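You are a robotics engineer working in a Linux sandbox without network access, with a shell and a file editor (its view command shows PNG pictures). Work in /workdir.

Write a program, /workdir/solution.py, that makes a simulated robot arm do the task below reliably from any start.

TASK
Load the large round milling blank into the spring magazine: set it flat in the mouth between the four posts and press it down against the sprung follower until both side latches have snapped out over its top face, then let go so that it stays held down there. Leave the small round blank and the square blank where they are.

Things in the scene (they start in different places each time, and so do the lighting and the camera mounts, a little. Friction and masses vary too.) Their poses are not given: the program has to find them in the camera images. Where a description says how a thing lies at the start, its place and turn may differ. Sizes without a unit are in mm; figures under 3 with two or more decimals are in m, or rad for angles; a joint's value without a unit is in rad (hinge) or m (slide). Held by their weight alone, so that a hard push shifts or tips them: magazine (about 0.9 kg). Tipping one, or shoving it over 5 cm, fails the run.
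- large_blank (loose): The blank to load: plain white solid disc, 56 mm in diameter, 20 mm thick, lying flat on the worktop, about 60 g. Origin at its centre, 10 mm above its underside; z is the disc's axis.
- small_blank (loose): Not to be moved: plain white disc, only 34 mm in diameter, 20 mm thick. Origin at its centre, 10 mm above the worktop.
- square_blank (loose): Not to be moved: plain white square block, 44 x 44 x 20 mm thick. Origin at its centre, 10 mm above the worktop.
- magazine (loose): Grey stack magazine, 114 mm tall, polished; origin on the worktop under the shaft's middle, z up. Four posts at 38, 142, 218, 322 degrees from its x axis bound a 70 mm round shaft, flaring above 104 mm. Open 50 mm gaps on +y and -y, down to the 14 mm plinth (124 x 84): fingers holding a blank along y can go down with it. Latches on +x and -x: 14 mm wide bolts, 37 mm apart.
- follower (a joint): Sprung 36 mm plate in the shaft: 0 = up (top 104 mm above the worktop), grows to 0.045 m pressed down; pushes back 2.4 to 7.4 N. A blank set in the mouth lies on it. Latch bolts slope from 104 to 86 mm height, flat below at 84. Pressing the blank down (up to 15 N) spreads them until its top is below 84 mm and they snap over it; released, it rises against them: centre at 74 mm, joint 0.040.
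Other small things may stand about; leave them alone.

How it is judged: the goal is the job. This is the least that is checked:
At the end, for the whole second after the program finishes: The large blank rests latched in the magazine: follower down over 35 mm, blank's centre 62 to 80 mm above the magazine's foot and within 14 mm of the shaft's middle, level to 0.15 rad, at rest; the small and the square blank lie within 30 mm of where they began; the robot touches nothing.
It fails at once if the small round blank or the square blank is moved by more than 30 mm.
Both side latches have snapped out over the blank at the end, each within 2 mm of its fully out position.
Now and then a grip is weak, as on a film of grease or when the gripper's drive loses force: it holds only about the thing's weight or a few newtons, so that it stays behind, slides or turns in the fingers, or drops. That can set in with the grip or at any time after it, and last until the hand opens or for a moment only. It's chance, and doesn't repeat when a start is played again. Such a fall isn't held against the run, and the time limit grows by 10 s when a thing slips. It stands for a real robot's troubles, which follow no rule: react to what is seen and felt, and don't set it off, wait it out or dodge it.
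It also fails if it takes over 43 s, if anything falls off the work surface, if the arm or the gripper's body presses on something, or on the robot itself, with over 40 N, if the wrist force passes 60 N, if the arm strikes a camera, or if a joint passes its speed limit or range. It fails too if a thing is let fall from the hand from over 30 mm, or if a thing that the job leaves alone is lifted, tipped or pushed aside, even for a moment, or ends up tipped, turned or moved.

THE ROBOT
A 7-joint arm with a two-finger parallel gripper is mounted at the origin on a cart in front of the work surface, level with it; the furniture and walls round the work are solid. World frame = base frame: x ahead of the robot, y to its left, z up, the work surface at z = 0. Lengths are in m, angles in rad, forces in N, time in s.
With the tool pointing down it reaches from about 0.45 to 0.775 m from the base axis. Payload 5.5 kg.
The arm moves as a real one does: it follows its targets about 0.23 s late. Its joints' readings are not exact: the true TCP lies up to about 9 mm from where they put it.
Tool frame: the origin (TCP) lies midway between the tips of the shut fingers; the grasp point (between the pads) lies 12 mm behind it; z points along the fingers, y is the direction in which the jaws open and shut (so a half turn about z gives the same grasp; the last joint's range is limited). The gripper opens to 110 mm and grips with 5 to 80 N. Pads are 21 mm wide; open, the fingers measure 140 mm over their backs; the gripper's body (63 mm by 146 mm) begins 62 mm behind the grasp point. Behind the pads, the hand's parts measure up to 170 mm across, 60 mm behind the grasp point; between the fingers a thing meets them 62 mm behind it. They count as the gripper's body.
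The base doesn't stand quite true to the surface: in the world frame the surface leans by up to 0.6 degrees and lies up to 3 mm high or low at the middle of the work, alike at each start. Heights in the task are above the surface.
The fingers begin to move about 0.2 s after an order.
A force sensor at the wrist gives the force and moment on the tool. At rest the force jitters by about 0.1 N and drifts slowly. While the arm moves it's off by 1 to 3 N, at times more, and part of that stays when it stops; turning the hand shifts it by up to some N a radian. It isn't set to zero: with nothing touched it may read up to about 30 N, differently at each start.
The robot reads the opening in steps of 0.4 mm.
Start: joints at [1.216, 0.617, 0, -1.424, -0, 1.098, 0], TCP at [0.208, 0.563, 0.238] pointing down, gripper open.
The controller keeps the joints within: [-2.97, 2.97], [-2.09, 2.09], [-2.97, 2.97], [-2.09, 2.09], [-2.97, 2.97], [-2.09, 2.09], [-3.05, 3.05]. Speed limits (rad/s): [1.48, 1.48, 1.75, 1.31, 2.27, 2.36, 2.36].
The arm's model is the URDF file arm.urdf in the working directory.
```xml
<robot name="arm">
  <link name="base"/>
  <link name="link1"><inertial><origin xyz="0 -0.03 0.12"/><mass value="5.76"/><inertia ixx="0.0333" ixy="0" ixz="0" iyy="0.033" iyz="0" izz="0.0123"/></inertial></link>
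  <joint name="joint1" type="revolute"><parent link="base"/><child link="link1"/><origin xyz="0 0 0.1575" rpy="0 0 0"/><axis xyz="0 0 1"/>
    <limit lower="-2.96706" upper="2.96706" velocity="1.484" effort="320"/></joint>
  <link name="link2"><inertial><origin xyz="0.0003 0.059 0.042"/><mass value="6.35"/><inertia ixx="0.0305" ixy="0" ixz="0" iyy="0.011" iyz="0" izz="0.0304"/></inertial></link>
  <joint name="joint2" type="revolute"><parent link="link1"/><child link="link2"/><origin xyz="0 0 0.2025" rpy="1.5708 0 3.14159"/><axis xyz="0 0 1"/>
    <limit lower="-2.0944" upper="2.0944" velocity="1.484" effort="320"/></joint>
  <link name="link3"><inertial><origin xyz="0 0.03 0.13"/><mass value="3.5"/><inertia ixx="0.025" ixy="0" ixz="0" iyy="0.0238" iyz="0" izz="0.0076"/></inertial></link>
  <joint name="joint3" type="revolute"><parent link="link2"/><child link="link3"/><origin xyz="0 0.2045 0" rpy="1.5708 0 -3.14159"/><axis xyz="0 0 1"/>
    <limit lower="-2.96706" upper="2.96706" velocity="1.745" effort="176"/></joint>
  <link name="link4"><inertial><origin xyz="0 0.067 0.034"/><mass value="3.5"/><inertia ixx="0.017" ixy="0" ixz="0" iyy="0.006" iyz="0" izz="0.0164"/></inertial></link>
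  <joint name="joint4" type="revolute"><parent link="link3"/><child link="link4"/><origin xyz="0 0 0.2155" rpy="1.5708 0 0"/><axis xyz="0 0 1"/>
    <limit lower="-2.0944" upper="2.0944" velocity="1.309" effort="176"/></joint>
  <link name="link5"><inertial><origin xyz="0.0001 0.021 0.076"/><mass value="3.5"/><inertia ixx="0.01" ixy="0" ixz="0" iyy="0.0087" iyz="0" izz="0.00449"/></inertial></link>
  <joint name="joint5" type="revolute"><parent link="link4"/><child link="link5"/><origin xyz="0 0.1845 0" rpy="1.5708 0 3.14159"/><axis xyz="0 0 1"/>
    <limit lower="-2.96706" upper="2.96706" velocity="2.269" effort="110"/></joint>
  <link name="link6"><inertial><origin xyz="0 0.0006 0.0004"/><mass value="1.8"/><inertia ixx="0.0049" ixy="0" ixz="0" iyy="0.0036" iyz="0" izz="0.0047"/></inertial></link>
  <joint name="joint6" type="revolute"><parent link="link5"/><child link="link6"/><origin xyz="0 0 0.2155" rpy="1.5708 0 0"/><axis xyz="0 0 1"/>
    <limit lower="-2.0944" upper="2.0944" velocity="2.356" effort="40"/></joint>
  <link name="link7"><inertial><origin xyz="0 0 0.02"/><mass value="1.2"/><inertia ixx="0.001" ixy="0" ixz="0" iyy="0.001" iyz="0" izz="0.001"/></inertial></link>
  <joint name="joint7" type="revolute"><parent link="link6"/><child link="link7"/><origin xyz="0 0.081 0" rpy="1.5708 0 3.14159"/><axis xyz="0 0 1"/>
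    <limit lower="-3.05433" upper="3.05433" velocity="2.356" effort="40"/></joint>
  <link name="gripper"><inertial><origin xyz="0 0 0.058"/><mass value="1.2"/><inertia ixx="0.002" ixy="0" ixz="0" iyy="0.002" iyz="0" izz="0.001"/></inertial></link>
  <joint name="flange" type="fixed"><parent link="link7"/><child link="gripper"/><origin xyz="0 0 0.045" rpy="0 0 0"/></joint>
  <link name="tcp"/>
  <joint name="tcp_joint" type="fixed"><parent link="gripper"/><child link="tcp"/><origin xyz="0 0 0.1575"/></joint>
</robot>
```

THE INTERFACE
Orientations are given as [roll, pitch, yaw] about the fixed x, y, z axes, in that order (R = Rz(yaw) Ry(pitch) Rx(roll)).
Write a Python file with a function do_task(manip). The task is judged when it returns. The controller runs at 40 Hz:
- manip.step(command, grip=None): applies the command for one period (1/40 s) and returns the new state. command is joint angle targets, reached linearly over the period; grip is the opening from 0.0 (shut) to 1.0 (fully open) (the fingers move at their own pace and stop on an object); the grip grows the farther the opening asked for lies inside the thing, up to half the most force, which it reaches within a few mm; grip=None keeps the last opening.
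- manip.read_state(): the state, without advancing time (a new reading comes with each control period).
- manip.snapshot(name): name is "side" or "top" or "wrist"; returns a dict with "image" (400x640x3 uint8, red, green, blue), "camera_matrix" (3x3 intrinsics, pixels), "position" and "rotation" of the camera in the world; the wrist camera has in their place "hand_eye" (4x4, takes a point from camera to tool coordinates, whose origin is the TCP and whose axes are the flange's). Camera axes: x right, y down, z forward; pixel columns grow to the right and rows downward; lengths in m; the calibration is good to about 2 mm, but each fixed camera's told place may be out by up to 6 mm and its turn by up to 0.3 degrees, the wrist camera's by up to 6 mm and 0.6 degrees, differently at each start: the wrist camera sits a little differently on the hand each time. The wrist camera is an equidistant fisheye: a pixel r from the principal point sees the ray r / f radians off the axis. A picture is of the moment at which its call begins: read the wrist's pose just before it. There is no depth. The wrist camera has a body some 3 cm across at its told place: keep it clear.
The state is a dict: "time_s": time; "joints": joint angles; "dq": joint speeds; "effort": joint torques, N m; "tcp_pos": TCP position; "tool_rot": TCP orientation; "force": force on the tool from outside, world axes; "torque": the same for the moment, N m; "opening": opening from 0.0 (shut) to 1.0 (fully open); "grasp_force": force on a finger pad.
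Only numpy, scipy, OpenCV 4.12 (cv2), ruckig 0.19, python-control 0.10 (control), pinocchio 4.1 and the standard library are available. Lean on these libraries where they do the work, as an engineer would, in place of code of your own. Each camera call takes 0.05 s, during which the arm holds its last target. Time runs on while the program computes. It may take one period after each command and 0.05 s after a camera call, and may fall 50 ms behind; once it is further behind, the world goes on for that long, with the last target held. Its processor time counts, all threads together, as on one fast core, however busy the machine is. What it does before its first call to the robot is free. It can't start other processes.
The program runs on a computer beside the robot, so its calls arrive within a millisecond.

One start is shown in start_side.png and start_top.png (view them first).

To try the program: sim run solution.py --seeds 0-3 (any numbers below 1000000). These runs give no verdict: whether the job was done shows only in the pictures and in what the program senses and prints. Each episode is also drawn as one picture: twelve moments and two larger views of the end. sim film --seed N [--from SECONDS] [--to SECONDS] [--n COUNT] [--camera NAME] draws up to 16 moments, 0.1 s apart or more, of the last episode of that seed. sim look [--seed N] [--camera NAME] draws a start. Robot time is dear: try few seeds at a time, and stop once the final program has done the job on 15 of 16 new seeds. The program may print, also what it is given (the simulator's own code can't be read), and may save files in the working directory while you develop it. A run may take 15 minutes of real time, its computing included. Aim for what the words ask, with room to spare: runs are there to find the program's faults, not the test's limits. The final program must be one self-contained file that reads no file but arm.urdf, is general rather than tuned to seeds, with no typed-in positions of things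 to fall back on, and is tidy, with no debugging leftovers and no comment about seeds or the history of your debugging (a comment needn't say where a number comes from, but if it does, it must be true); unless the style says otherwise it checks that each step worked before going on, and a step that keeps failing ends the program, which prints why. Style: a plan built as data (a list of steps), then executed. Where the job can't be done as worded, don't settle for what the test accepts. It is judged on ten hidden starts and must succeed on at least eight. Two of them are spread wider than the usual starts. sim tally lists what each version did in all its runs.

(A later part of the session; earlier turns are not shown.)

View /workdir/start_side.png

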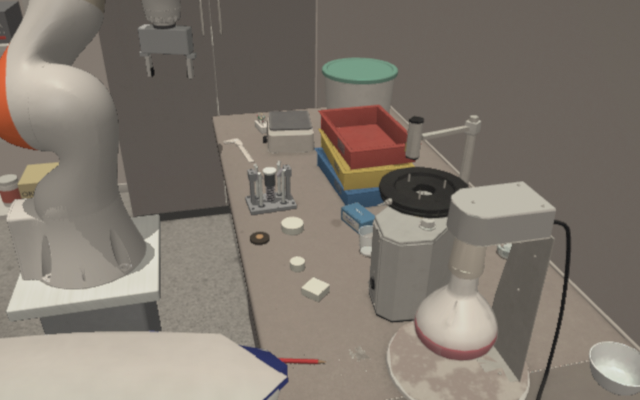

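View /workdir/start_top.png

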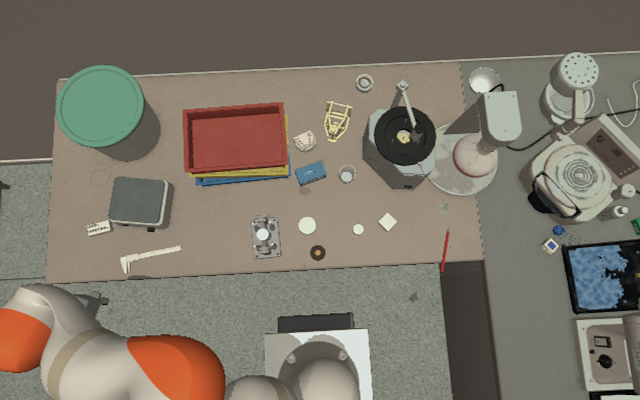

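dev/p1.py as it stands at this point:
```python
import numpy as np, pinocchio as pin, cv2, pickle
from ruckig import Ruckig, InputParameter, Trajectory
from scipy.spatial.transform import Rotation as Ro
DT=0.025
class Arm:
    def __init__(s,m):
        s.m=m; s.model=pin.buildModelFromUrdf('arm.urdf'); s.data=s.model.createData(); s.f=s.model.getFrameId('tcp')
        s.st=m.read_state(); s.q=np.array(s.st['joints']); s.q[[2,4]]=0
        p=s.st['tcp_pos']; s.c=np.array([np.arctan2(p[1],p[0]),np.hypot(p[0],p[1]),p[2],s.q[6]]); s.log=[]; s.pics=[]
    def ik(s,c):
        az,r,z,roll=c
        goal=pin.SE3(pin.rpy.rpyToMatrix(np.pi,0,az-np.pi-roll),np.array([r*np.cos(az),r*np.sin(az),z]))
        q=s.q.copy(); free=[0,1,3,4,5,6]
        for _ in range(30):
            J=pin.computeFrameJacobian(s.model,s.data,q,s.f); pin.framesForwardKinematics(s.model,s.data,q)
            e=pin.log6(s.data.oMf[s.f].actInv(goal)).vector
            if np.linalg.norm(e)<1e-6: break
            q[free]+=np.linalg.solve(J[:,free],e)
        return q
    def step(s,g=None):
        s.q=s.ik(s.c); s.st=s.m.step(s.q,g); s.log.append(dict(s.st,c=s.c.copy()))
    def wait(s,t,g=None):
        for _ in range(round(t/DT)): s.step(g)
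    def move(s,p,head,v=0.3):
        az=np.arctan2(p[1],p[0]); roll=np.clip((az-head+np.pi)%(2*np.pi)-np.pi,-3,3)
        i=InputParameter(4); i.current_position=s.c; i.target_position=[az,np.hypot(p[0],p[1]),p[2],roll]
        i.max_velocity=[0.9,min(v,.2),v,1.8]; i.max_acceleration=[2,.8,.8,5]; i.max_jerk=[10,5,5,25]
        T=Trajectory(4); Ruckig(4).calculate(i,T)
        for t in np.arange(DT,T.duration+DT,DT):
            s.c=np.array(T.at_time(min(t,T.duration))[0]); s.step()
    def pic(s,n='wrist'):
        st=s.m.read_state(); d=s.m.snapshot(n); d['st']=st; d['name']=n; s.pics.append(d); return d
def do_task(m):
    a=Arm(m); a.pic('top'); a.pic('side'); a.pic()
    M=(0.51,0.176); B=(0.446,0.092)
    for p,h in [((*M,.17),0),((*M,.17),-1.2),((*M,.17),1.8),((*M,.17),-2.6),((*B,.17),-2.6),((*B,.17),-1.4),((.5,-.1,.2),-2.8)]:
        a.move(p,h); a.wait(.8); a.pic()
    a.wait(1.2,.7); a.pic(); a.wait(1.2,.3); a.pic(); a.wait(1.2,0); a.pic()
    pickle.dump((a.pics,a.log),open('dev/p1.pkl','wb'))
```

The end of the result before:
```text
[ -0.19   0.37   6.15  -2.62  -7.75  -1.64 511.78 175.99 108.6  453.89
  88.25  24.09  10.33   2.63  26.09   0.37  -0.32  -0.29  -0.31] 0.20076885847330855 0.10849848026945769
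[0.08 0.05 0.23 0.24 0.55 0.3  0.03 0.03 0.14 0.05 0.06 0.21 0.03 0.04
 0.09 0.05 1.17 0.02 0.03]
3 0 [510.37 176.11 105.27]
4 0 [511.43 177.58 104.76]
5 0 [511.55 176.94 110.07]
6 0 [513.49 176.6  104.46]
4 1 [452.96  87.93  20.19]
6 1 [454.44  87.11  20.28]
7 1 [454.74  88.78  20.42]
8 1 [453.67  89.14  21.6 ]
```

```bash
cd /workdir; cat > dev/tri.py <<'E'
import pickle,numpy as np
from scipy.spatial.transform import Rotation as Ro
d=pickle.load(open('dev/p0.pkl','rb'));S=d['side'];T=d['top']
for n,g,uv in [('turntable',(.75,-.305),(417.6,182.4)),('cyl top',(.745,-.34),(409,115)),('tray corner',(.665,.085),(646/1.875,300/1.875)),('glass rim',(.645,-.105),(690/1.875,418/1.875))]:
    a=np.array([*g,0])-T['position'];b=Ro.from_euler('xyz',S['rotation']).as_matrix()@np.linalg.inv(S['camera_matrix'])@[*uv,1]
    t=np.linalg.lstsq(np.c_[a,-b],S['position']-T['position'],rcond=None)[0];print(n,(T['position']+a*t[0]).round(3),(S['position']+b*t[1]).round(3))
E
python3 dev/tri.py
cat dev/lib.py - > dev/p2.py <<'E'
def do_task(m):
    a=Arm(m); a.pic('top'); a.pic('side'); a.pic()
    M=(0.448,0.102)
    for p,h in [((*M,.17),0),((.5,.05,.2),2.9+.1),((.52,-.06,.2),2.85),((.52,-.09,.2),2.85),((.52,-.12,.2),2.85),((.55,-.12,.2),2.85)]:
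        a.move(p,h); a.wait(.6); a.pic()
    pickle.dump((a.pics,a.log),open('dev/p2.pkl','wb'))
E
```

```text
turntable [ 0.676 -0.259  0.227] [ 0.688 -0.263  0.232]
cyl top [ 0.626 -0.257  0.368] [ 0.656 -0.266  0.379]
tray corner [0.633 0.077 0.119] [0.644 0.075 0.122]
glass rim [ 0.635 -0.103  0.038] [ 0.648 -0.105  0.041]
```

```bash
cd /workdir; sim run dev/p2.py --seeds 9; cat > dev/s1.py <<'E'
import pickle,cv2,numpy as np,time
from scipy.spatial.transform import Rotation as Ro
P,L=pickle.load(open('dev/p2.pkl','rb'))
K=P[3]['camera_matrix'];H=P[3]['hand_eye']
def tool(p):
    T=np.eye(4);T[:3,:3]=Ro.from_euler('xyz',p['st']['tool_rot']).as_matrix();T[:3,3]=p['st']['tcp_pos'];return T
def proj(T,X):
    p=(X-T[:3,3])@T[:3,:3];r=np.hypot(p[...,0],p[...,1]);return p[...,:2]*(np.arctan2(r,p[...,2])/r)[...,None]*K[0,0]+K[:2,2]
def stereo(a,b):
    A=tool(a)@H;B=tool(b)@H;ex=B[:3,3]-A[:3,3];base=np.linalg.norm(ex);ex/=base
    ey=np.cross([0,0,-1],ex);ey/=np.linalg.norm(ey);R=np.c_[ex,ey,np.cross(ex,ey)]
    f=250;n=350;u,v=np.meshgrid(np.arange(-n,n),np.arange(-n,n));rays=np.stack([u,v,u*0+f],-1)@R.T/f
    ims=[cv2.remap(p['image'],proj(T,T[:3,3]+rays).astype('f'),None,cv2.INTER_LINEAR) for p,T in((a,A),(b,B))]
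    d=cv2.StereoSGBM_create(0,80,5,P1=8*3*25,P2=32*3*25,uniquenessRatio=15,disp12MaxDiff=1,speckleWindowSize=80,speckleRange=1,preFilterCap=31).compute(*ims)/16
    X=A[:3,3]+rays*(f*base/np.maximum(d,1))[...,None]
    z=cv2.applyColorMap(np.clip((X[...,2]+.03)/.2*255,0,255).astype('u1'),cv2.COLORMAP_TURBO);z[X[...,2]<-.03]=0
    return np.hstack([ims[0][...,::-1],z])
t=time.time()
cv2.imwrite('m.png',np.vstack([stereo(P[6],P[7]),stereo(P[5],P[7])]));print(time.time()-t)
E
python3 dev/s1.py
```

View /workdir/m.png

```text
seed 9: ran (12.05 s)
  peaks (forces smoothed over 0.04 s; joint_speed as a share of its limit): {'wrist_N': 2.39, 'joint_speed': 0.76}
seed 9 drawn, picture: /workdir/pics/film_3_9.png
1 run
0.5791721343994141
```

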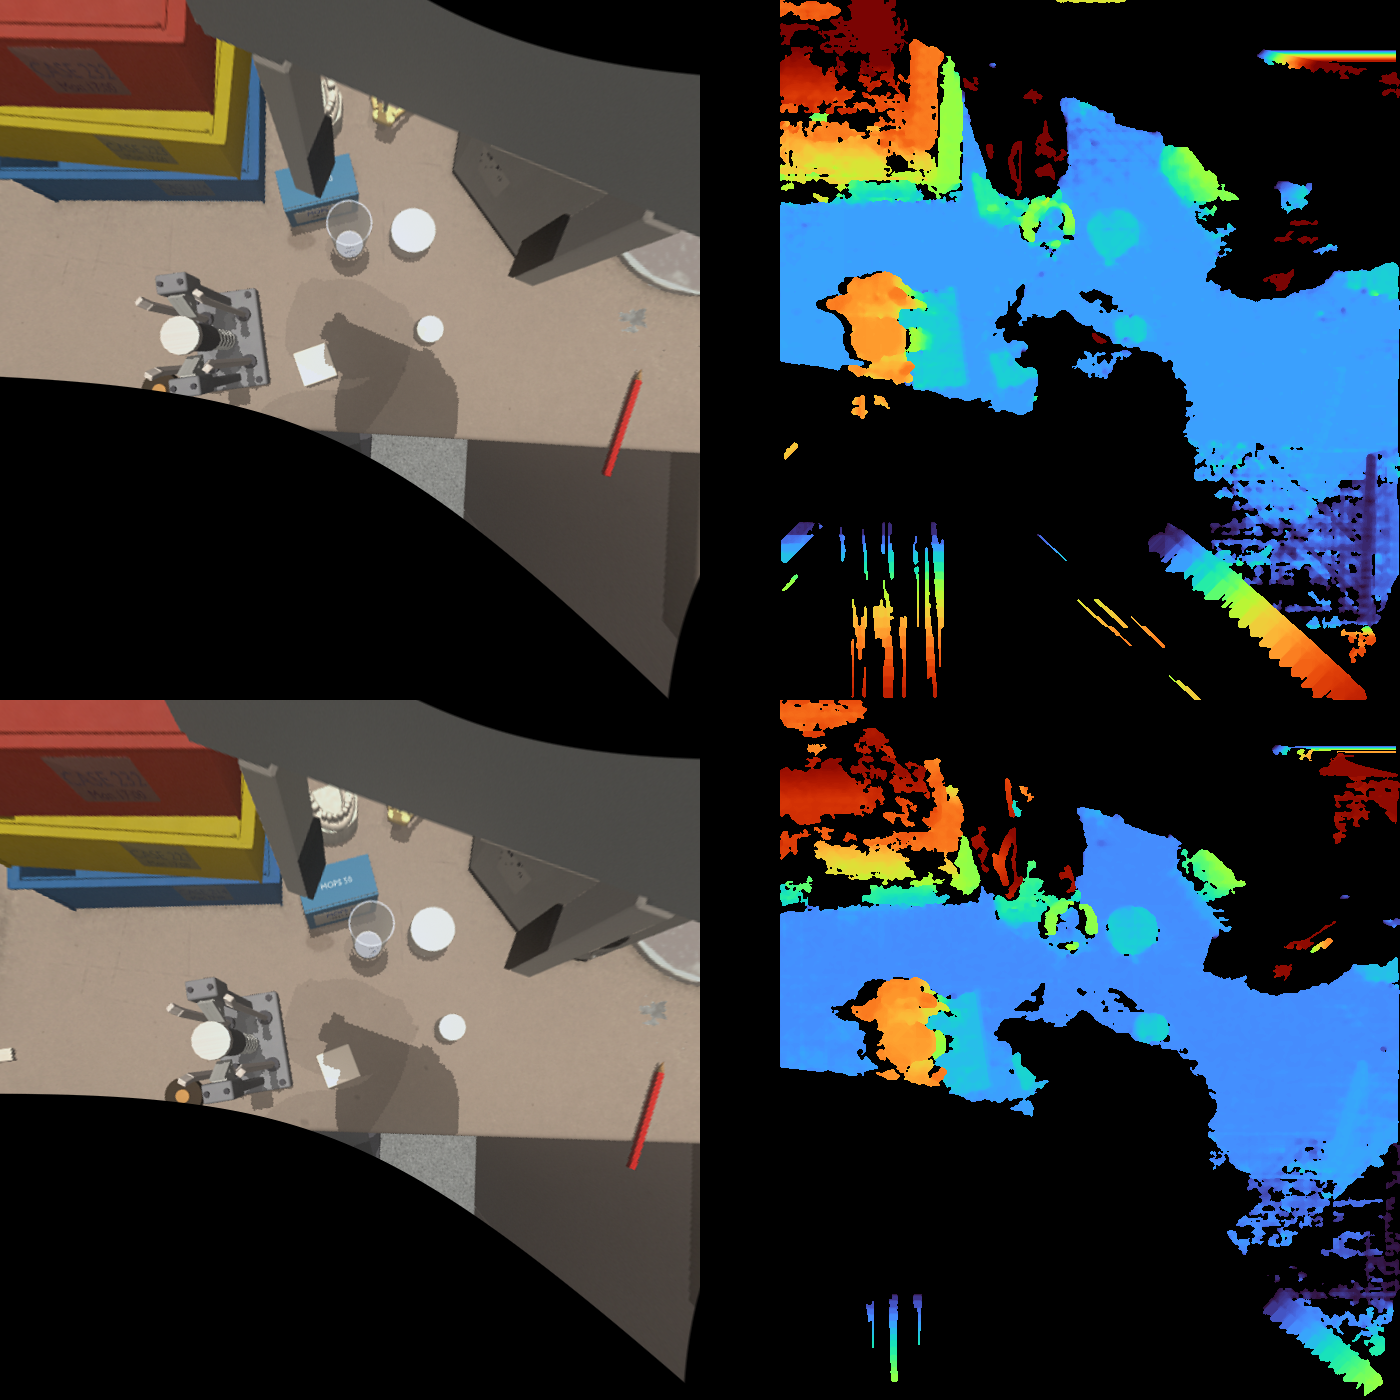

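```bash
cd /workdir; cat > solution.py <<'E'
"""Load the large round blank into the spring magazine.

The top camera says roughly where things are; the wrist camera, calibrated on
the finger pads, measures them. The blank is set on the follower, released and
pressed down with the shut fingertips. PLAN, at the end, lists the steps.
"""
from dataclasses import dataclass
from typing import Callable

import cv2
import numpy as np
import pinocchio as pin
from ruckig import InputParameter, Ruckig, Trajectory
from scipy.ndimage import gaussian_filter1d, map_coordinates, maximum_filter
from scipy.optimize import least_squares
from scipy.spatial import cKDTree
from scipy.spatial.transform import Rotation

cv2.setNumThreads(1)

# Robot
PERIOD = 1 / 40
STROKE = 0.110
PAD_WIDTH, PAD_THICKNESS, PAD_LENGTH = 0.021, 0.003, 0.0264
ROLL_LIMIT = 3.0
UPRIGHT_REACH = 0.418       # nearer than this the elbow is at its limit and the tool must lean
WRIST_TO_TCP = 0.2835
MAX_REACH = 0.775

# Things
BLANK_RADIUS, BLANK_THICKNESS = 0.028, 0.020
FOLLOWER_RADIUS, FOLLOWER_TOP = 0.018, 0.104
RIM_BEVEL = 0.0003          # a disc's top face looks this much smaller than the disc
PLINTH_LENGTH, PLINTH_WIDTH, PLINTH_TOP = 0.124, 0.084, 0.014
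SHAFT_PLAY = 0.007
LATCH_GAP, LATCH_UNDERSIDE = 0.037, 0.084
LATCHED_DEPTH = 0.040

# Motion
SURVEY_HEIGHT = 0.20
CARRY_HEIGHT = 0.175
MOUTH_HEIGHT = 0.045        # fingertips above the follower's top when looking into the mouth
TIP_CLEARANCE = 0.004
STEREO_BASE = 0.04
WIDE, READY, HOLD, SHUT = STROKE, 0.074, 0.038, 0.0
PRESS_DEPTH = 0.043
BUMP_FORCE, PRESS_FORCE = 8.0, 21.0

DISC_SCORE = 0.55
UP = np.array([0.0, 0.0, 1.0])


class StepFailed(Exception):
    """A step's check did not pass."""


def require(condition, reason):
    if not condition:
        raise StepFailed(reason)


def wrap(angle, period=2 * np.pi):
    return (angle + period / 2) % period - period / 2


def azimuth(point):
    return np.arctan2(point[1], point[0])


def direction(angle):
    return np.stack([np.cos(angle), np.sin(angle), np.zeros_like(angle)], -1)


def pose_matrix(position, rpy):
    pose = np.eye(4)
    pose[:3, :3] = Rotation.from_euler("xyz", rpy).as_matrix()
    pose[:3, 3] = position
    return pose


def to_local(pose, points):
    return (points - pose[:3, 3]) @ pose[:3, :3]


# ---------------------------------------------------------------- motion

class Arm:
    """Moves the downward-pointing tool in (azimuth, radius, height, roll).

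    Roll is the last joint's angle: at 0 the wrist camera is on the side away
    from the base, and its heading in the world is azimuth - roll.
    """

    def __init__(self, manip):
        self.manip = manip
        self.model = pin.buildModelFromUrdf("arm.urdf")
        self.data = self.model.createData()
        self.tcp = self.model.getFrameId("tcp")
        self.state = manip.read_state()
        self.joints = np.array(self.state["joints"])
        self.grip = WIDE
        self.target = self._coordinates(self.position, self.joints[6])

    @property
    def position(self):
        return np.array(self.state["tcp_pos"])

    @property
    def opening(self):
        return self.state["opening"] * STROKE

    @property
    def roll(self):
        return self.target[3]

    @staticmethod
    def lean(radius):
        return np.arcsin(max(0.0, UPRIGHT_REACH - radius) / WRIST_TO_TCP)

    @staticmethod
    def _coordinates(point, roll):
        return np.array([azimuth(point), np.hypot(point[0], point[1]), point[2],
                         np.clip(roll, -ROLL_LIMIT, ROLL_LIMIT)])

    def _inverse_kinematics(self):
        angle, radius, height, roll = self.target
        rotation = (pin.rpy.rpyToMatrix(0.0, self.lean(radius), angle)
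                    @ pin.rpy.rpyToMatrix(np.pi, 0.0, -np.pi - roll))
        goal = pin.SE3(rotation, radius * direction(angle) + height * UP)
        joints, free = self.joints.copy(), [0, 1, 3, 4, 5, 6]
        for _ in range(20):
            pin.framesForwardKinematics(self.model, self.data, joints)
            error = pin.log6(self.data.oMf[self.tcp].actInv(goal)).vector
            if np.linalg.norm(error) < 1e-6:
                return joints
            jacobian = pin.computeFrameJacobian(self.model, self.data, joints, self.tcp)
            joints[free] += np.linalg.solve(jacobian[:, free], error)
        raise StepFailed("the target is out of reach")

    def tick(self):
        self.joints = self._inverse_kinematics()
        self.state = self.manip.step(self.joints, self.grip / STROKE)

    def wait(self, seconds):
        for _ in range(round(seconds / PERIOD)):
            self.tick()

    def set_grip(self, opening, seconds=0.0):
        self.grip = opening
        self.wait(seconds)

    def move(self, point, roll=None, speed=0.3, settle=True, stop=lambda: False):
        """Go to a point; returns False if `stop` cut the move short."""
        request = InputParameter(4)
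        request.current_position = self.target
        request.target_position = self._coordinates(point, self.roll if roll is None else roll)
        request.max_velocity = [min(speed / self.target[1], 1.0), min(speed, 0.2), min(speed, 0.25), 1.9]
        request.max_acceleration = [2.0, 0.8, 0.8, 5.0]
        request.max_jerk = [12.0, 6.0, 6.0, 30.0]
        path = Trajectory(4)
        Ruckig(4).calculate(request, path)
        for t in np.arange(PERIOD, path.duration + (1.0 if settle else PERIOD), PERIOD):
            self.target = np.array(path.at_time(min(t, path.duration))[0])
            self.tick()
            if stop():
                return False
            if t > path.duration and np.abs(self.state["joints"] - self.joints).max() < 0.002:
                break
        return True

    def rise_to(self, height, **options):
        point = self.target[1] * direction(self.target[0]) + height * UP
        return self.move(point, **options)

    def force_guard(self, limit):
        """A test that is true once the force has changed by `limit` from now."""
        resting = np.array(self.state["force"])
        return lambda: np.linalg.norm(self.state["force"] - resting) > limit

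    def descend(self, point, speed, guard, settle=True):
        """Guarded move; on contact it gives way at once and returns False."""
        if self.move(point, speed=speed, settle=settle, stop=guard):
            return True
        self.target = self._coordinates(self.position + 0.001 * UP, self.roll)
        self.wait(0.2)
        return False


# ---------------------------------------------------------------- vision

class View:
    """A picture and the camera's pose; `tool` is the tool's pose for the wrist fisheye."""

    def __init__(self, shot, pose, tool=None):
        self.image = shot["image"]
        self.grey = cv2.GaussianBlur(self.image.astype(np.float32).mean(2), (0, 0), 0.6)
        self.matrix = np.array(shot["camera_matrix"])
        self.pose, self.tool = pose, tool

    def project(self, points, pose=None):
        local = to_local(self.pose if pose is None else pose, points)
        if self.tool is None:
            scale = 1 / local[..., 2]
        else:
            off_axis = np.hypot(local[..., 0], local[..., 1]) + 1e-12
            scale = np.arctan2(off_axis, local[..., 2]) / off_axis
        return local[..., :2] * scale[..., None] * self.matrix[0, 0] + self.matrix[:2, 2]

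    def resample(self, image, points):
        """The image at a two-dimensional array of world points."""
        return cv2.remap(image, self.project(points).astype(np.float32), None, cv2.INTER_LINEAR,
                         borderMode=cv2.BORDER_REPLICATE)

    def grey_at(self, pixels):
        return map_coordinates(self.grey, [pixels[..., 1], pixels[..., 0]], order=1, mode="nearest")


def outward_normals(loops):
    tangent = np.roll(loops, -1, -2) - np.roll(loops, 1, -2)
    normal = tangent[..., ::-1] * [1, -1] / np.linalg.norm(tangent, axis=-1, keepdims=True)
    outward = (normal * (loops - loops.mean(-2, keepdims=True))).sum(-1, keepdims=True)
    return normal * np.sign(outward)


def fit_outline(views, outline, start, prior, sigma, polarity):
    """Fit closed outlines, one in each view, to the edges beside them.

    outline(x) gives their pixels; polarity is +1 for a shape darker than its
    surroundings, -1 for a brighter one. Returns x and the share of the
    outline that lies on an edge.
    """
    x = np.array(start, float)
    for reach in (5.0, 3.0, 2.0):
        loops = outline(x)
        normals = outward_normals(loops)
        offsets = np.arange(-reach - 1, reach + 1.01, 0.125)
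        lines = loops[:, :, None] + normals[:, :, None] * offsets[:, None]
        profiles = np.array([view.grey_at(line) for view, line in zip(views, lines)])
        slopes = polarity * gaussian_filter1d(profiles, 3, order=1)[..., 8:-8] / 0.125
        edges = loops + normals * offsets[8:-8][slopes.argmax(-1)][..., None]
        seen = slopes.max(-1) > 2.5

        def misses(x):
            return ((outline(x) - edges) * normals).sum(-1)[seen]

        x = least_squares(lambda x: np.r_[misses(x), 0.3 * (x - prior) / sigma], x, x_scale=sigma,
                          loss="cauchy", f_scale=0.4, max_nfev=15).x
    return x, (np.abs(misses(x)) < 0.8).sum() / seen.size


def shifted_mount(hand_eye, change):
    mount = hand_eye.copy()
    mount[:3, 3] += change[:3]
    mount[:3, :3] = Rotation.from_rotvec(change[3:]).as_matrix() @ hand_eye[:3, :3]
    return mount


def calibrate_on_pads(view, opening):
    """The hand-eye transform that lays the pads' outlines on the black pads.

    The view's pose is the told hand-eye, so points are in tool coordinates.
    """
    loops = []
    for side in (-1, 1):
        corners = np.array([[x, side * (opening / 2 + y), z] for x in (-PAD_WIDTH / 2, PAD_WIDTH / 2)
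                            for y in (0, PAD_THICKNESS) for z in (-PAD_LENGTH, 0)])
        hull = cv2.convexHull(view.project(corners).astype(np.float32), returnPoints=False)[:, 0]
        ring = corners[np.r_[hull, hull[0]]]
        along = np.r_[0, np.linalg.norm(np.diff(view.project(ring), axis=0), axis=1).cumsum()]
        stations = np.linspace(0, along[-1], 60, endpoint=False)
        loops.append(np.stack([np.interp(stations, along, axis) for axis in ring.T], -1))
    loops = np.array(loops)

    shifts = np.mgrid[-6:7, -6:7, -6:7].reshape(3, -1).T * 0.0015
    pixels = view.project(loops[:, ::2] - shifts[:, None, None])
    across = 2.5 * outward_normals(view.project(loops))[:, ::2]
    contrast = np.log((view.grey_at(pixels + across) + 10) / (view.grey_at(pixels - across) + 10))
    start = np.r_[shifts[np.clip(contrast, -1, 1).mean((1, 2)).argmax()], 0, 0, 0]
    change, support = fit_outline([view, view], lambda x: view.project(loops, shifted_mount(view.pose, x)),
                                  start, np.zeros(6), np.repeat([0.004, 0.005], 3), +1)
    return shifted_mount(view.pose, change), support


def tilt_matrix(tilt):
    return Rotation.from_rotvec([tilt[0], tilt[1], 0.0]).as_matrix()


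def disc_scores(view, radius, centre, span, cell, tilt=(0.0, 0.0)):
    """On a plane round `centre`: how much each point looks like a bright disc's middle.

    Returns the points, their scores (at most 1) and the plane's log brightness.
    """
    count = np.ceil((np.broadcast_to(span, 2) + radius + 0.006) / cell).astype(int)
    local = np.mgrid[-count[0]:count[0] + 1, -count[1]:count[1] + 1].transpose(1, 2, 0) * cell
    points = centre + local @ tilt_matrix(tilt)[:, :2].T
    level = np.log(view.resample(view.grey, points) + 10)

    def level_at(offset):
        shift = np.float32([[1, 0, -offset[1] / cell], [0, 1, -offset[0] / cell]])
        return cv2.warpAffine(level, shift, level.shape[::-1], borderMode=cv2.BORDER_REPLICATE)

    score = np.zeros_like(level)
    spokes = direction(np.linspace(0, 2 * np.pi, 24, endpoint=False))
    for spoke in spokes:
        core, inside, outside = (level_at(spoke * (radius + k * cell)) for k in (-5, -2, 2))
        score += np.clip((inside - outside) / 0.12, -1, 1) - np.minimum(np.abs(inside - core) / 0.48, 0.5)
    score[(np.abs(local) > span).any(-1)] = -len(spokes)
    return points, score / len(spokes), level


def best_places(points, score, count):
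    """The highest local maxima within the arm's reach, best first."""
    reachable = np.hypot(points[..., 0], points[..., 1]) < MAX_REACH - 0.05
    peaks = (score == maximum_filter(score, 21)) & (score > DISC_SCORE) & reachable
    return list(points[peaks][np.argsort(-score[peaks])[:count]])


def find_blank_candidates(view):
    points, score, _ = disc_scores(view, BLANK_RADIUS, [0.55, 0, BLANK_THICKNESS], (0.22, 0.5), 0.002)
    return best_places(points, score, 3)


def find_follower_candidates(view):
    """Bright discs of the follower's size amid the busy edges of posts and latches."""
    cell = 0.002
    points, score, level = disc_scores(view, FOLLOWER_RADIUS, [0.55, 0, FOLLOWER_TOP], (0.22, 0.5), cell)
    edges = np.hypot(cv2.Sobel(level, -1, 1, 0), cv2.Sobel(level, -1, 0, 1)) / 8
    distance = np.hypot(*np.mgrid[-25:26, -25:26]) * cell
    ring = ((distance > 0.026) & (distance < 0.046)).astype(np.float32)
    busy = cv2.filter2D(np.minimum(edges / 0.05, 1), -1, ring / ring.sum())
    return best_places(points, score + busy - 0.6, 4)


@dataclass
class Disc:
    centre: np.ndarray      # of its top face
    tilt: float


def measure_disc(views, radius, guess, span, heights=(0.0,), tilts=((0.0, 0.0),)):
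    """The disc of this radius within `span` of the guess, or None.

    It is searched for at the given heights above the guess and the given
    tilts, then fitted to its rim in all views.
    """
    trials = []
    for height in heights:
        for tilt in tilts:
            points, score, _ = disc_scores(views[0], radius, guess + height * UP, span, 0.0015, tilt)
            trials.append((score.max(), np.r_[points.reshape(-1, 3)[score.argmax()], tilt]))
    score, start = max(trials, key=lambda trial: trial[0])
    if score < DISC_SCORE - 0.15:
        return None
    rim = (radius - RIM_BEVEL) * direction(np.linspace(0, 2 * np.pi, 72, endpoint=False))

    def outline(x):
        points = x[:3] + rim @ tilt_matrix(x[3:]).T
        return np.array([view.project(points) for view in views])

    tilt_sigma = 0.002 if len(tilts) == 1 else 0.1
    x, support = fit_outline(views, outline, start, start, np.array([0.02] * 3 + [tilt_sigma] * 2), -1)
    if support < 0.55 or abs(x[2] - start[2]) > 0.02:
        return None
    return Disc(x[:3], np.hypot(*x[3:]))


def tilts_about(angles):
    """Level, and two amounts of tilt either way about horizontal axes at these angles."""
    return [(0.0, 0.0)] + [amount * direction(angle)[:2] for angle in angles
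                           for amount in (-0.5, -0.25, 0.25, 0.5)]


def measure_magazine_yaw(view, follower):
    """The yaw that lays the plinth's rectangle on edges, and the share of it that does."""
    half = np.array([PLINTH_LENGTH, PLINTH_WIDTH]) / 2
    run = np.linspace(-0.9, 0.9, 20)
    normals = np.repeat([[1, 0], [-1, 0], [0, 1], [0, -1]], len(run), axis=0)
    border = (normals + np.tile(run, 4)[:, None] * normals[:, ::-1]) * half
    local = (border[:, None] + normals[:, None] * np.arange(-3, 4)[:, None] * 0.001).reshape(-1, 2)
    yaws = azimuth(follower) + np.radians(np.arange(-90, 90))
    points = (follower + (PLINTH_TOP - FOLLOWER_TOP) * UP + local[:, :1] * direction(yaws)[:, None]
              + local[:, 1:] * direction(yaws + np.pi / 2)[:, None])
    colour = np.log(view.resample(view.image.astype(np.float32), points) + 10)
    colour = colour.reshape(len(yaws), len(border), -1, 3)
    step = np.abs(colour[:, :, 2:] - colour[:, :, :-2]).max((2, 3))
    score = gaussian_filter1d(np.minimum(step / 0.15, 1).mean(1), 1.5, mode="wrap")
    return yaws[score.argmax()], score.max()


def measure_latch_gap(view, centre, yaw):
    """The length of bare blank between the tips of the two latch bolts."""
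    along = np.arange(-0.032, 0.032, 0.00025)
    points = (centre + along[:, None] * direction(yaw)
              + np.linspace(-0.004, 0.004, 9)[:, None, None] * direction(yaw + np.pi / 2))
    slope = gaussian_filter1d(np.median(view.resample(view.grey, points), 0), 2, order=1)
    return along[(slope * (along > 0.012)).argmin()] - along[(slope * (along < -0.012)).argmax()]


def stereo_cloud(first, second):
    """World points matched in two wrist views taken side by side with the hand open."""
    focal, half, most = 250, 190, 96
    baseline = second.pose[:3, 3] - first.pose[:3, 3]
    right = baseline / np.linalg.norm(baseline)
    down = np.cross(-UP, right) / np.linalg.norm(np.cross(-UP, right))
    row, column = np.mgrid[-half:half, -half - most:half] / focal
    rays = column[..., None] * right + row[..., None] * down + np.cross(right, down)

    # The hand does not turn between the views, so it hides the same rays in both.
    camera = to_local(first.tool, first.pose[:3, 3])
    local = rays @ first.tool[:3, :3]
    at_tips = camera - local * camera[2] / local[..., 2:]
    hidden = (at_tips[..., 0] > 0.045) | ((at_tips[..., 0] > -0.015) & (np.abs(at_tips[..., 1]) > 0.05))
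    pixels = first.project(first.pose[:3, 3] + rays)
    hidden |= ((pixels < 4) | (pixels > np.array(first.grey.shape[::-1]) - 5)).any(-1)

    matcher = cv2.StereoSGBM_create(0, most, 5, P1=600, P2=2400, disp12MaxDiff=1, preFilterCap=31,
                                    uniquenessRatio=15, speckleWindowSize=80, speckleRange=1)
    disparity = matcher.compute(*(view.resample(view.image, view.pose[:3, 3] + rays)
                                  for view in (first, second))) / 16
    i, j = np.nonzero((disparity > 10) & ~hidden)
    keep = ~hidden[i, j - disparity[i, j].astype(int)]
    i, j = i[keep], j[keep]
    return first.pose[:3, 3] + rays[i, j] * (focal * np.linalg.norm(baseline) / disparity[i, j])[:, None]


# The hand from above while grasping, x towards the camera, y along the jaws, mirrored in y:
# (centre, half size, underside's height, clearance wanted). The camera is given extra room
# below, as stereo sees only the lower part of a tall thing.
HAND_PARTS = [
    ((0.0, READY / 2 + 0.0075), (0.011, 0.0075), 0.0, 0.015),
    ((0.0, READY / 2 + 0.011), (0.013, 0.011), 0.030, 0.015),
    ((0.0, 0.0), (0.032, 0.085), 0.074, 0.025),
    ((0.08, 0.0), (0.018, 0.028), 0.085, 0.030),
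]


def crowding(cloud, blank, headings):
    """For each camera heading, how far the hand at the blank lacks the clearance it wants."""
    cloud = cloud - (blank - BLANK_THICKNESS * UP)
    distance, height = np.hypot(cloud[:, 0], cloud[:, 1]), cloud[:, 2]
    bare = cKDTree(cloud[(np.abs(height) < 0.007) & (distance < 0.08), :2])
    own = (distance < BLANK_RADIUS + 0.012) & (height < 0.04)
    things = cloud[(height > 0.009) & (distance < 0.14) & ~own]
    things = np.r_[things[::2], np.ones((10, 3))]
    under_fingers = np.array([[x, y] for x in (-0.012, 0, 0.012) for y in (-0.055, -0.045, 0.045, 0.055)])
    costs = []
    for heading in headings:
        axes = direction(np.array([heading, heading + np.pi / 2]))[:, :2]
        local = things[:, :2] @ axes.T
        local[:, 1] = np.abs(local[:, 1])
        cost = 0.5 * np.mean(bare.query(under_fingers @ axes)[0] > 0.003)
        for centre, half, underside, wanted in HAND_PARTS:
            gaps = np.c_[np.abs(local - centre) - half, underside - things[:, 2]]
            clearance = np.linalg.norm(np.maximum(gaps, 0), axis=1) + np.minimum(gaps.max(1), 0)
            cost += max(0.0, 1 - np.partition(clearance, 6)[6] / wanted) ** 2
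        costs.append(cost)
    return np.array(costs)


# ---------------------------------------------------------------- steps

class Job:
    """What the steps have found out so far, and the steps themselves."""

    def __init__(self, manip):
        self.manip = manip
        self.arm = Arm(manip)
        self.home = self.arm.position
        self.hand_eye = None
        self.follower_candidates = []
        self.blank_candidates = []
        self.follower = None        # centre of the follower's top face when up
        self.yaw = None             # of the magazine's x axis
        self.blank = None           # centre of the blank's top face
        self.grasp_roll = None
        self.blocked_rolls = []
        self.in_mouth = False
        self.press_depth = PRESS_DEPTH

    def top_view(self):
        shot = self.manip.snapshot("top")
        return View(shot, pose_matrix(shot["position"], shot["rotation"]))

    def wrist_view(self):
        state = self.manip.read_state()
        tool = pose_matrix(state["tcp_pos"], state["tool_rot"])
        return View(self.manip.snapshot("wrist"), tool @ self.hand_eye, tool)

    def lost_blank(self):
        return self.arm.opening < 2 * BLANK_RADIUS - 0.008

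    def go_over_mouth(self, **options):
        return self.arm.move(self.follower + MOUTH_HEIGHT * UP, azimuth(self.follower) - self.yaw, **options)

    def calibrate_wrist_camera(self):
        shot = self.manip.snapshot("wrist")
        view = View(shot, np.array(shot["hand_eye"]), np.eye(4))
        self.hand_eye, support = calibrate_on_pads(view, self.arm.opening)
        require(support > 0.5, "the finger pads were not found in the wrist picture")

    def survey_from_above(self):
        view = self.top_view()
        self.follower_candidates = find_follower_candidates(view)
        self.blank_candidates = find_blank_candidates(view)
        require(self.follower_candidates, "no magazine in the top picture")
        require(self.blank_candidates, "no large blank in the top picture")
        # A wrong guess is cheapest to rule out, and safest to visit, near the base.
        self.follower_candidates.sort(key=lambda point: point[0] > 0.65)
        self.blank_candidates.sort(key=lambda point: point[0] > 0.63)

    def measure_magazine(self):
        require(self.follower_candidates, "no place is left that looks like the magazine")
        guess = self.follower_candidates.pop(0)
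        self.arm.move(guess + (CARRY_HEIGHT - guess[2]) * UP, 0.0, speed=0.55)
        first = self.wrist_view()
        disc = measure_disc([first], FOLLOWER_RADIUS, guess, 0.03)
        require(disc, "no follower where the top camera suggested one")
        self.yaw, score = measure_magazine_yaw(first, disc.centre)
        require(score > 0.6, "no plinth under the disc taken for the follower")
        self.follower = disc.centre
        self.go_over_mouth()
        second = self.wrist_view()
        disc = measure_disc([second, first], FOLLOWER_RADIUS, self.follower, 0.008)
        require(disc, "the follower was not confirmed from close by")
        self.follower = disc.centre

    def measure_blank(self):
        """Look at the blank and its surroundings in stereo and choose the grasp's roll."""
        arm = self.arm
        require(self.blank_candidates, "no place is left that looks like the large blank")
        guess = self.blank_candidates.pop(0)
        hover = guess + (SURVEY_HEIGHT - guess[2]) * UP
        # The camera is turned towards the base, where nothing stands. It swings round on the
        # side the hand comes from, unless the magazine is close on that side.
        toward_magazine = np.sign(azimuth(self.follower) - azimuth(guess))
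        side = toward_magazine * (1 if np.linalg.norm((guess - self.follower)[:2]) < 0.17 else -1)
        roll = side * 2.8
        aside = hover + toward_magazine * STEREO_BASE * direction(azimuth(guess) + np.pi / 2)
        arm.set_grip(WIDE)
        arm.rise_to(max(arm.target[2], CARRY_HEIGHT), settle=False)
        arm.move(aside, roll + azimuth(aside) - azimuth(hover), speed=0.45)
        first = self.wrist_view()
        arm.move(hover, roll)
        second = self.wrist_view()
        disc = (measure_disc([second, first], BLANK_RADIUS, guess, 0.03)
                or measure_disc([second, first], BLANK_RADIUS, guess, 0.02, (0.0, 0.012), tilts_about([0, np.pi / 2])))
        require(disc, "no large blank where one was expected")
        self.blank = disc.centre

        rolls = side * np.arange(ROLL_LIMIT, -0.3, -0.1)
        cost = crowding(stereo_cloud(second, first), self.blank, azimuth(self.blank) - rolls)
        cost += 0.12 * np.abs(rolls - roll)
        for blocked in self.blocked_rolls:
            cost += 3.0 * (np.abs(rolls - blocked) < 0.4)
        self.grasp_roll = rolls[cost.argmin()]

    def grasp_blank(self):
        arm = self.arm
        arm.set_grip(READY)
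        arm.move(self.blank + (SURVEY_HEIGHT - self.blank[2]) * UP, self.grasp_roll, settle=False)
        arm.wait(0.2)
        clear = arm.descend(self.blank + 0.03 * UP, 0.18, arm.force_guard(BUMP_FORCE))
        if clear:
            disc = measure_disc([self.wrist_view()], BLANK_RADIUS, self.blank, 0.008)
            if disc and abs(disc.centre[2] - self.blank[2]) < 0.006:
                self.blank = disc.centre
            leaning = arm.lean(np.hypot(*self.blank[:2])) * abs(np.sin(arm.roll)) * (READY / 2 + 0.015)
            tips = self.blank + (TIP_CLEARANCE + leaning - BLANK_THICKNESS) * UP
            clear = arm.descend(tips, 0.06, arm.force_guard(BUMP_FORCE))
        if not clear and arm.position[2] > self.blank[2] - BLANK_THICKNESS / 2:
            self.blocked_rolls.append(self.grasp_roll)
            raise StepFailed("the hand touched something on the way down")
        arm.set_grip(HOLD, 0.55)
        require(abs(arm.opening - 2 * BLANK_RADIUS) < 0.004, "the fingers did not close on the blank")

    def carry_to_mouth(self):
        arm = self.arm
        require(arm.rise_to(CARRY_HEIGHT, settle=False, stop=self.lost_blank), "the blank slipped out when lifted")
        require(self.go_over_mouth(speed=0.35, stop=self.lost_blank), "the blank slipped out on the way")

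    def set_on_follower(self):
        """See how the blank sits in the fingers, and set it down on the shaft's axis."""
        arm = self.arm
        expected = arm.position + (BLANK_THICKNESS - TIP_CLEARANCE) * UP
        view = self.wrist_view()
        held = measure_disc([view], BLANK_RADIUS, expected, 0.008, (0.0, -0.006, -0.012),
                            tilts_about([self.yaw + np.pi / 2]))
        require(not self.lost_blank(), "the blank slipped out over the mouth")
        offset = (held.centre if held else expected) - view.tool[:3, 3]
        seat = self.follower + (BLANK_THICKNESS - 0.001) * UP - offset
        guard = arm.force_guard(BUMP_FORCE + 2)
        arm.move(seat + 0.018 * UP, speed=0.1, settle=False)
        arm.descend(seat, 0.05, guard)
        arm.set_grip(READY, 0.5)
        self.in_mouth = True

    def check_seated(self):
        self.in_mouth = False
        self.go_over_mouth()
        disc = measure_disc([self.wrist_view()], BLANK_RADIUS, self.follower + BLANK_THICKNESS * UP, 0.012)
        require(disc, "the blank is not lying flat in the mouth")
        offset = disc.centre - self.follower - BLANK_THICKNESS * UP
        require(np.hypot(*offset[:2]) < SHAFT_PLAY + 0.002 and abs(offset[2]) < 0.007,
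                "the blank is not lying on the follower")
        self.blank = disc.centre

    def press_down(self):
        """Press on the shaft's axis with the shut fingertips, which fit between the latches."""
        arm = self.arm
        top = np.r_[self.follower[:2], self.blank[2]]
        arm.set_grip(SHUT, 0.55)
        guard = arm.force_guard(PRESS_FORCE)
        arm.move(top + 0.003 * UP, speed=0.1, settle=False)
        if arm.descend(top - (LATCHED_DEPTH - 0.003) * UP, 0.03, guard, settle=False):
            arm.descend(top - self.press_depth * UP, 0.008, guard)
        arm.wait(0.2)
        arm.rise_to(top[2] - LATCHED_DEPTH + 0.003, speed=0.02, settle=False)
        arm.rise_to(top[2] + 0.006, speed=0.08, settle=False)
        arm.set_grip(READY)
        self.go_over_mouth()

    def check_latched(self):
        self.press_depth += 0.0015      # for the next press, if one is needed
        view = self.wrist_view()
        expected = self.blank - LATCHED_DEPTH * UP
        disc = measure_disc([view], BLANK_RADIUS, expected, 0.008)
        require(disc and abs(disc.centre[2] - expected[2]) < 0.006, "the blank did not stay down")
        gap = measure_latch_gap(view, np.r_[self.follower[:2], expected[2] + 0.001], self.yaw)
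        require(gap < LATCH_GAP + 0.002, f"the latches are {gap * 1000:.0f} mm apart, not fully out")

    def find_blank_again(self):
        """Open the hand and look for the blank, first from where the hand is, then from above."""
        arm = self.arm
        arm.set_grip(READY, 0.3)
        arm.rise_to(SURVEY_HEIGHT)
        arm.set_grip(WIDE, 0.4)
        table = self.follower[2] - FOLLOWER_TOP
        below = np.r_[arm.position[:2], table + BLANK_THICKNESS]
        disc = measure_disc([self.wrist_view()], BLANK_RADIUS, below, 0.16)
        if disc:
            self.blank_candidates = [disc.centre]
            return
        arm.move(self.home, speed=0.55)
        self.blank_candidates = find_blank_candidates(self.top_view())
        require(self.blank_candidates, "the blank is nowhere to be seen")


# ---------------------------------------------------------------- plan

@dataclass
class Step:
    name: str
    action: Callable
    on_failure: str             # the step to go on from if this one fails
    tries: int = 3


PLAN = [
    Step("calibrate", Job.calibrate_wrist_camera, on_failure="calibrate"),
    Step("survey", Job.survey_from_above, on_failure="survey"),
    Step("measure magazine", Job.measure_magazine, on_failure="measure magazine"),
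    Step("measure blank", Job.measure_blank, on_failure="measure blank"),
    Step("grasp", Job.grasp_blank, on_failure="find blank"),
    Step("carry", Job.carry_to_mouth, on_failure="find blank"),
    Step("set down", Job.set_on_follower, on_failure="check seated"),
    Step("check seated", Job.check_seated, on_failure="find blank"),
    Step("press", Job.press_down, on_failure="press"),
    Step("check latched", Job.check_latched, on_failure="press"),
]
RECOVERY = Step("find blank", Job.find_blank_again, on_failure="find blank", tries=2)


def do_task(manip):
    job = Job(manip)
    steps = {step.name: step for step in PLAN + [RECOVERY]}
    following = {step.name: after.name for step, after in zip(PLAN, PLAN[1:])}
    following[RECOVERY.name] = "measure blank"
    failures = dict.fromkeys(steps, 0)
    name = PLAN[0].name
    while name:
        step = steps[name]
        try:
            step.action(job)
            name = following.get(name)
        except StepFailed as reason:
            failures[name] += 1
            print(f"{name} failed: {reason}")
            if failures[name] >= step.tries:
                print(f"Giving up: {name} failed {step.tries} times.")
                return
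            name = step.on_failure
    print("The blank is latched in the magazine.")
E
cat > dev/wrap.py <<'E'

# ---- development harness
import pickle as _pk, time as _tm
_do=do_task
class _Rec:
    def __init__(s,m): s.m=m; s.log=[]; s.pics=[]; s.notes=[]; s.step_name=''
    def read_state(s): return s.m.read_state()
    def step(s,q,g=None):
        r=s.m.step(q,g); s.log.append(dict(r,cmd=np.array(q),g=g,step=s.step_name)); return r
    def snapshot(s,n):
        st=s.m.read_state(); d=s.m.snapshot(n); s.pics.append(dict(d,st=st,name=n,step=s.step_name)); return d
def do_task(m):
    np.set_printoptions(precision=4,suppress=True,linewidth=200)
    r=_Rec(m); G=globals()
    def spy(name,fmt):
        f=G[name]
        def g(*a,**k):
            o=f(*a,**k); print('     ',name,fmt(o,a)); return o
        G[name]=g
    _fo=G['fit_outline']; last={}
    def fo(*a,**k):
        o=_fo(*a,**k); last['s']=round(o[1],2); return o
    G['fit_outline']=fo
    spy('measure_disc',lambda o,a:(o and ((o.centre*1e3).round(1),round(o.tilt,3)),last.pop('s',None)))
    spy('measure_magazine_yaw',lambda o,a:np.round(o,3)); spy('measure_latch_gap',lambda o,a:round(o*1e3,1))
    spy('calibrate_on_pads',lambda o,a:(((o[0]-a[0].pose)[:3,3]*1e3).round(1),round(o[1],2)))
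    spy('crowding',lambda o,a:o[::2].round(1))
    jobs=[]
    for st in PLAN+[RECOVERY]:
        def w(j,f=st.action,n=st.name):
            r.step_name=n; jobs.append(j); print(f"[{m.read_state()['time_s']:.1f}] {n}", f"roll {j.grasp_roll:.1f}" if n=='grasp' else ''); return f(j)
        st.action=w
    try: _do(r)
    finally:
        fn=f'dev/rec/{_tm.time_ns()}.pkl'; j=jobs[-1]
        _pk.dump(dict(pics=r.pics,log=r.log,hand_eye=j.hand_eye,follower=j.follower,yaw=j.yaw,blank=j.blank),open(fn,'wb')); print(fn)
E
mkdir -p dev/rec
cat > dev/o1.py <<'E'
import sys; sys.path.insert(0,'.')
from solution import *
import pickle,time
np.set_printoptions(precision=4,suppress=True,linewidth=200)
def wv(p,he):
    t=pose_matrix(p['st']['tcp_pos'],p['st']['tool_rot']); return View(p,t@he,t)
for fn,M in(('dev/p1.pkl',(.51,.176,.104)),('dev/p2.pkl',(.448,.102,.104))):
    P,_=pickle.load(open(fn,'rb'))
    for i in (7,6,4,3,2):
        t=time.time();he,s=calibrate_on_pads(View(P[i],P[i]['hand_eye'],np.eye(4)),.11)
        print(((he-P[i]['hand_eye'])[:3,3]*1e3),Rotation.from_matrix(he[:3,:3]@P[i]['hand_eye'][:3,:3].T).as_rotvec()*1e3,s,time.time()-t)
    for i in ((3,4,5,6) if 'p1' in fn else (3,)):
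        t=time.time();v=wv(P[i],he);d=measure_disc([v],.018,np.array(M),.03);print(d,measure_magazine_yaw(v,d.centre),time.time()-t)
    if 'p1' in fn:
        for i in (4,6,7,8): print(measure_disc([wv(P[i],he)],.028,np.array([.446,.092,.02]),.03))
    else:
        a,b=wv(P[8],he),wv(P[7],he);d=measure_disc([a,b],.028,np.array([.594,-.124,.02]),.03);print(d)
        t=time.time();c=stereo_cloud(a,b);r=np.arange(-3,3,.2);print(np.c_[r,crowding(c,d.centre,azimuth(d.centre)-r)].T,time.time()-t)
E
python3 dev/o1.py
```

```text
[-0.9386  0.2384  5.7006] [-3.8661 -4.5122 -2.2987] 0.975 0.9299640655517578
[-0.9765  0.6273  5.7747] [-1.9673 -4.021  -3.8399] 0.9666666666666667 0.09889674186706543
[-0.9432  0.3619  5.7385] [-3.0097 -4.3443 -2.4817] 0.9916666666666667 0.055069923400878906
[-1.1261  0.3537  5.9101] [-3.0919 -2.8616 -2.472 ] 0.9916666666666667 0.0535128116607666
[-1.211   0.4688  5.9476] [-2.5371 -1.9177 -2.9098] 1.0 0.05359196662902832
Disc(centre=array([0.5117, 0.1759, 0.1096]), tilt=np.float64(0.0006122379568899706)) (np.float64(-0.24489530327561404), np.float32(0.9522205)) 0.05284476280212402
Disc(centre=array([0.5117, 0.1762, 0.1091]), tilt=np.float64(0.0006828789633934054)) (np.float64(-0.26184365562281886), np.float32(0.772213)) 0.09681463241577148
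Disc(centre=array([0.5118, 0.1756, 0.1073]), tilt=np.float64(0.1703099018237881)) (np.float64(-0.22793494205148557), np.float32(0.74382335)) 0.04934573173522949
Disc(centre=array([0.5122, 0.1761, 0.1087]), tilt=np.float64(0.0005982899484578295)) (np.float64(-0.2622171879032718), np.float32(0.80939823)) 0.06789159774780273
Disc(centre=array([0.4537, 0.0886, 0.0235]), tilt=np.float64(0.0002573586315749858))
Disc(centre=array([0.455 , 0.088 , 0.0235]), tilt=np.float64(0.0001851167532126924))
Disc(centre=array([0.4544, 0.0888, 0.0241]), tilt=np.float64(0.00015781186680652957))
Disc(centre=array([0.4535, 0.089 , 0.025 ]), tilt=np.float64(0.00021690230768070217))
[-0.4881  2.4436  2.8503] [ 0.021   2.2555 -0.845 ] 0.9916666666666667 0.055021047592163086
[-0.5351  2.4521  2.8698] [ 0.146   2.6538 -0.7094] 0.9833333333333333 0.054769277572631836
[-0.6841  2.0305  3.0482] [-1.9108  3.9868  1.191 ] 0.975 0.060237884521484375
[-0.7326  2.2226  3.0124] [-0.9898  3.9481  0.0863] 1.0 0.0646824836730957
[-1.0469  2.269   3.2527] [-0.5139  6.9619  0.3667] 0.9916666666666667 0.05677437782287598
Disc(centre=array([0.4488, 0.0985, 0.1073]), tilt=np.float64(0.00030260473902809224)) (np.float64(0.23353889580416068), np.float32(0.91260517)) 0.050078392028808594
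Disc(centre=array([ 0.603 , -0.1243,  0.0234]), tilt=np.float64(0.00028560841041446816))
[[-3.     -2.8    -2.6    -2.4    -2.2    -2.     -1.8    -1.6    -1.4    -1.2    -1.     -0.8    -0.6    -0.4    -0.2     0.      0.2     0.4     0.6     0.8     1.      1.2     1.4     1.6
   1.8     2.      2.2     2.4     2.6     2.8   ]
 [ 0.9175  0.2431  0.1783  0.1074  0.2956  0.334   0.3787  0.4897  0.6136  0.5067  0.6535  1.5495  1.8809  2.424   2.3679  1.8677  0.6414  0.3546  0.2238  0.1295  0.0986  0.1585  0.2177  0.414
   0.6009  0.4448  0.9281  1.8132  2.0649  2.3933]] 2.4707932472229004
```

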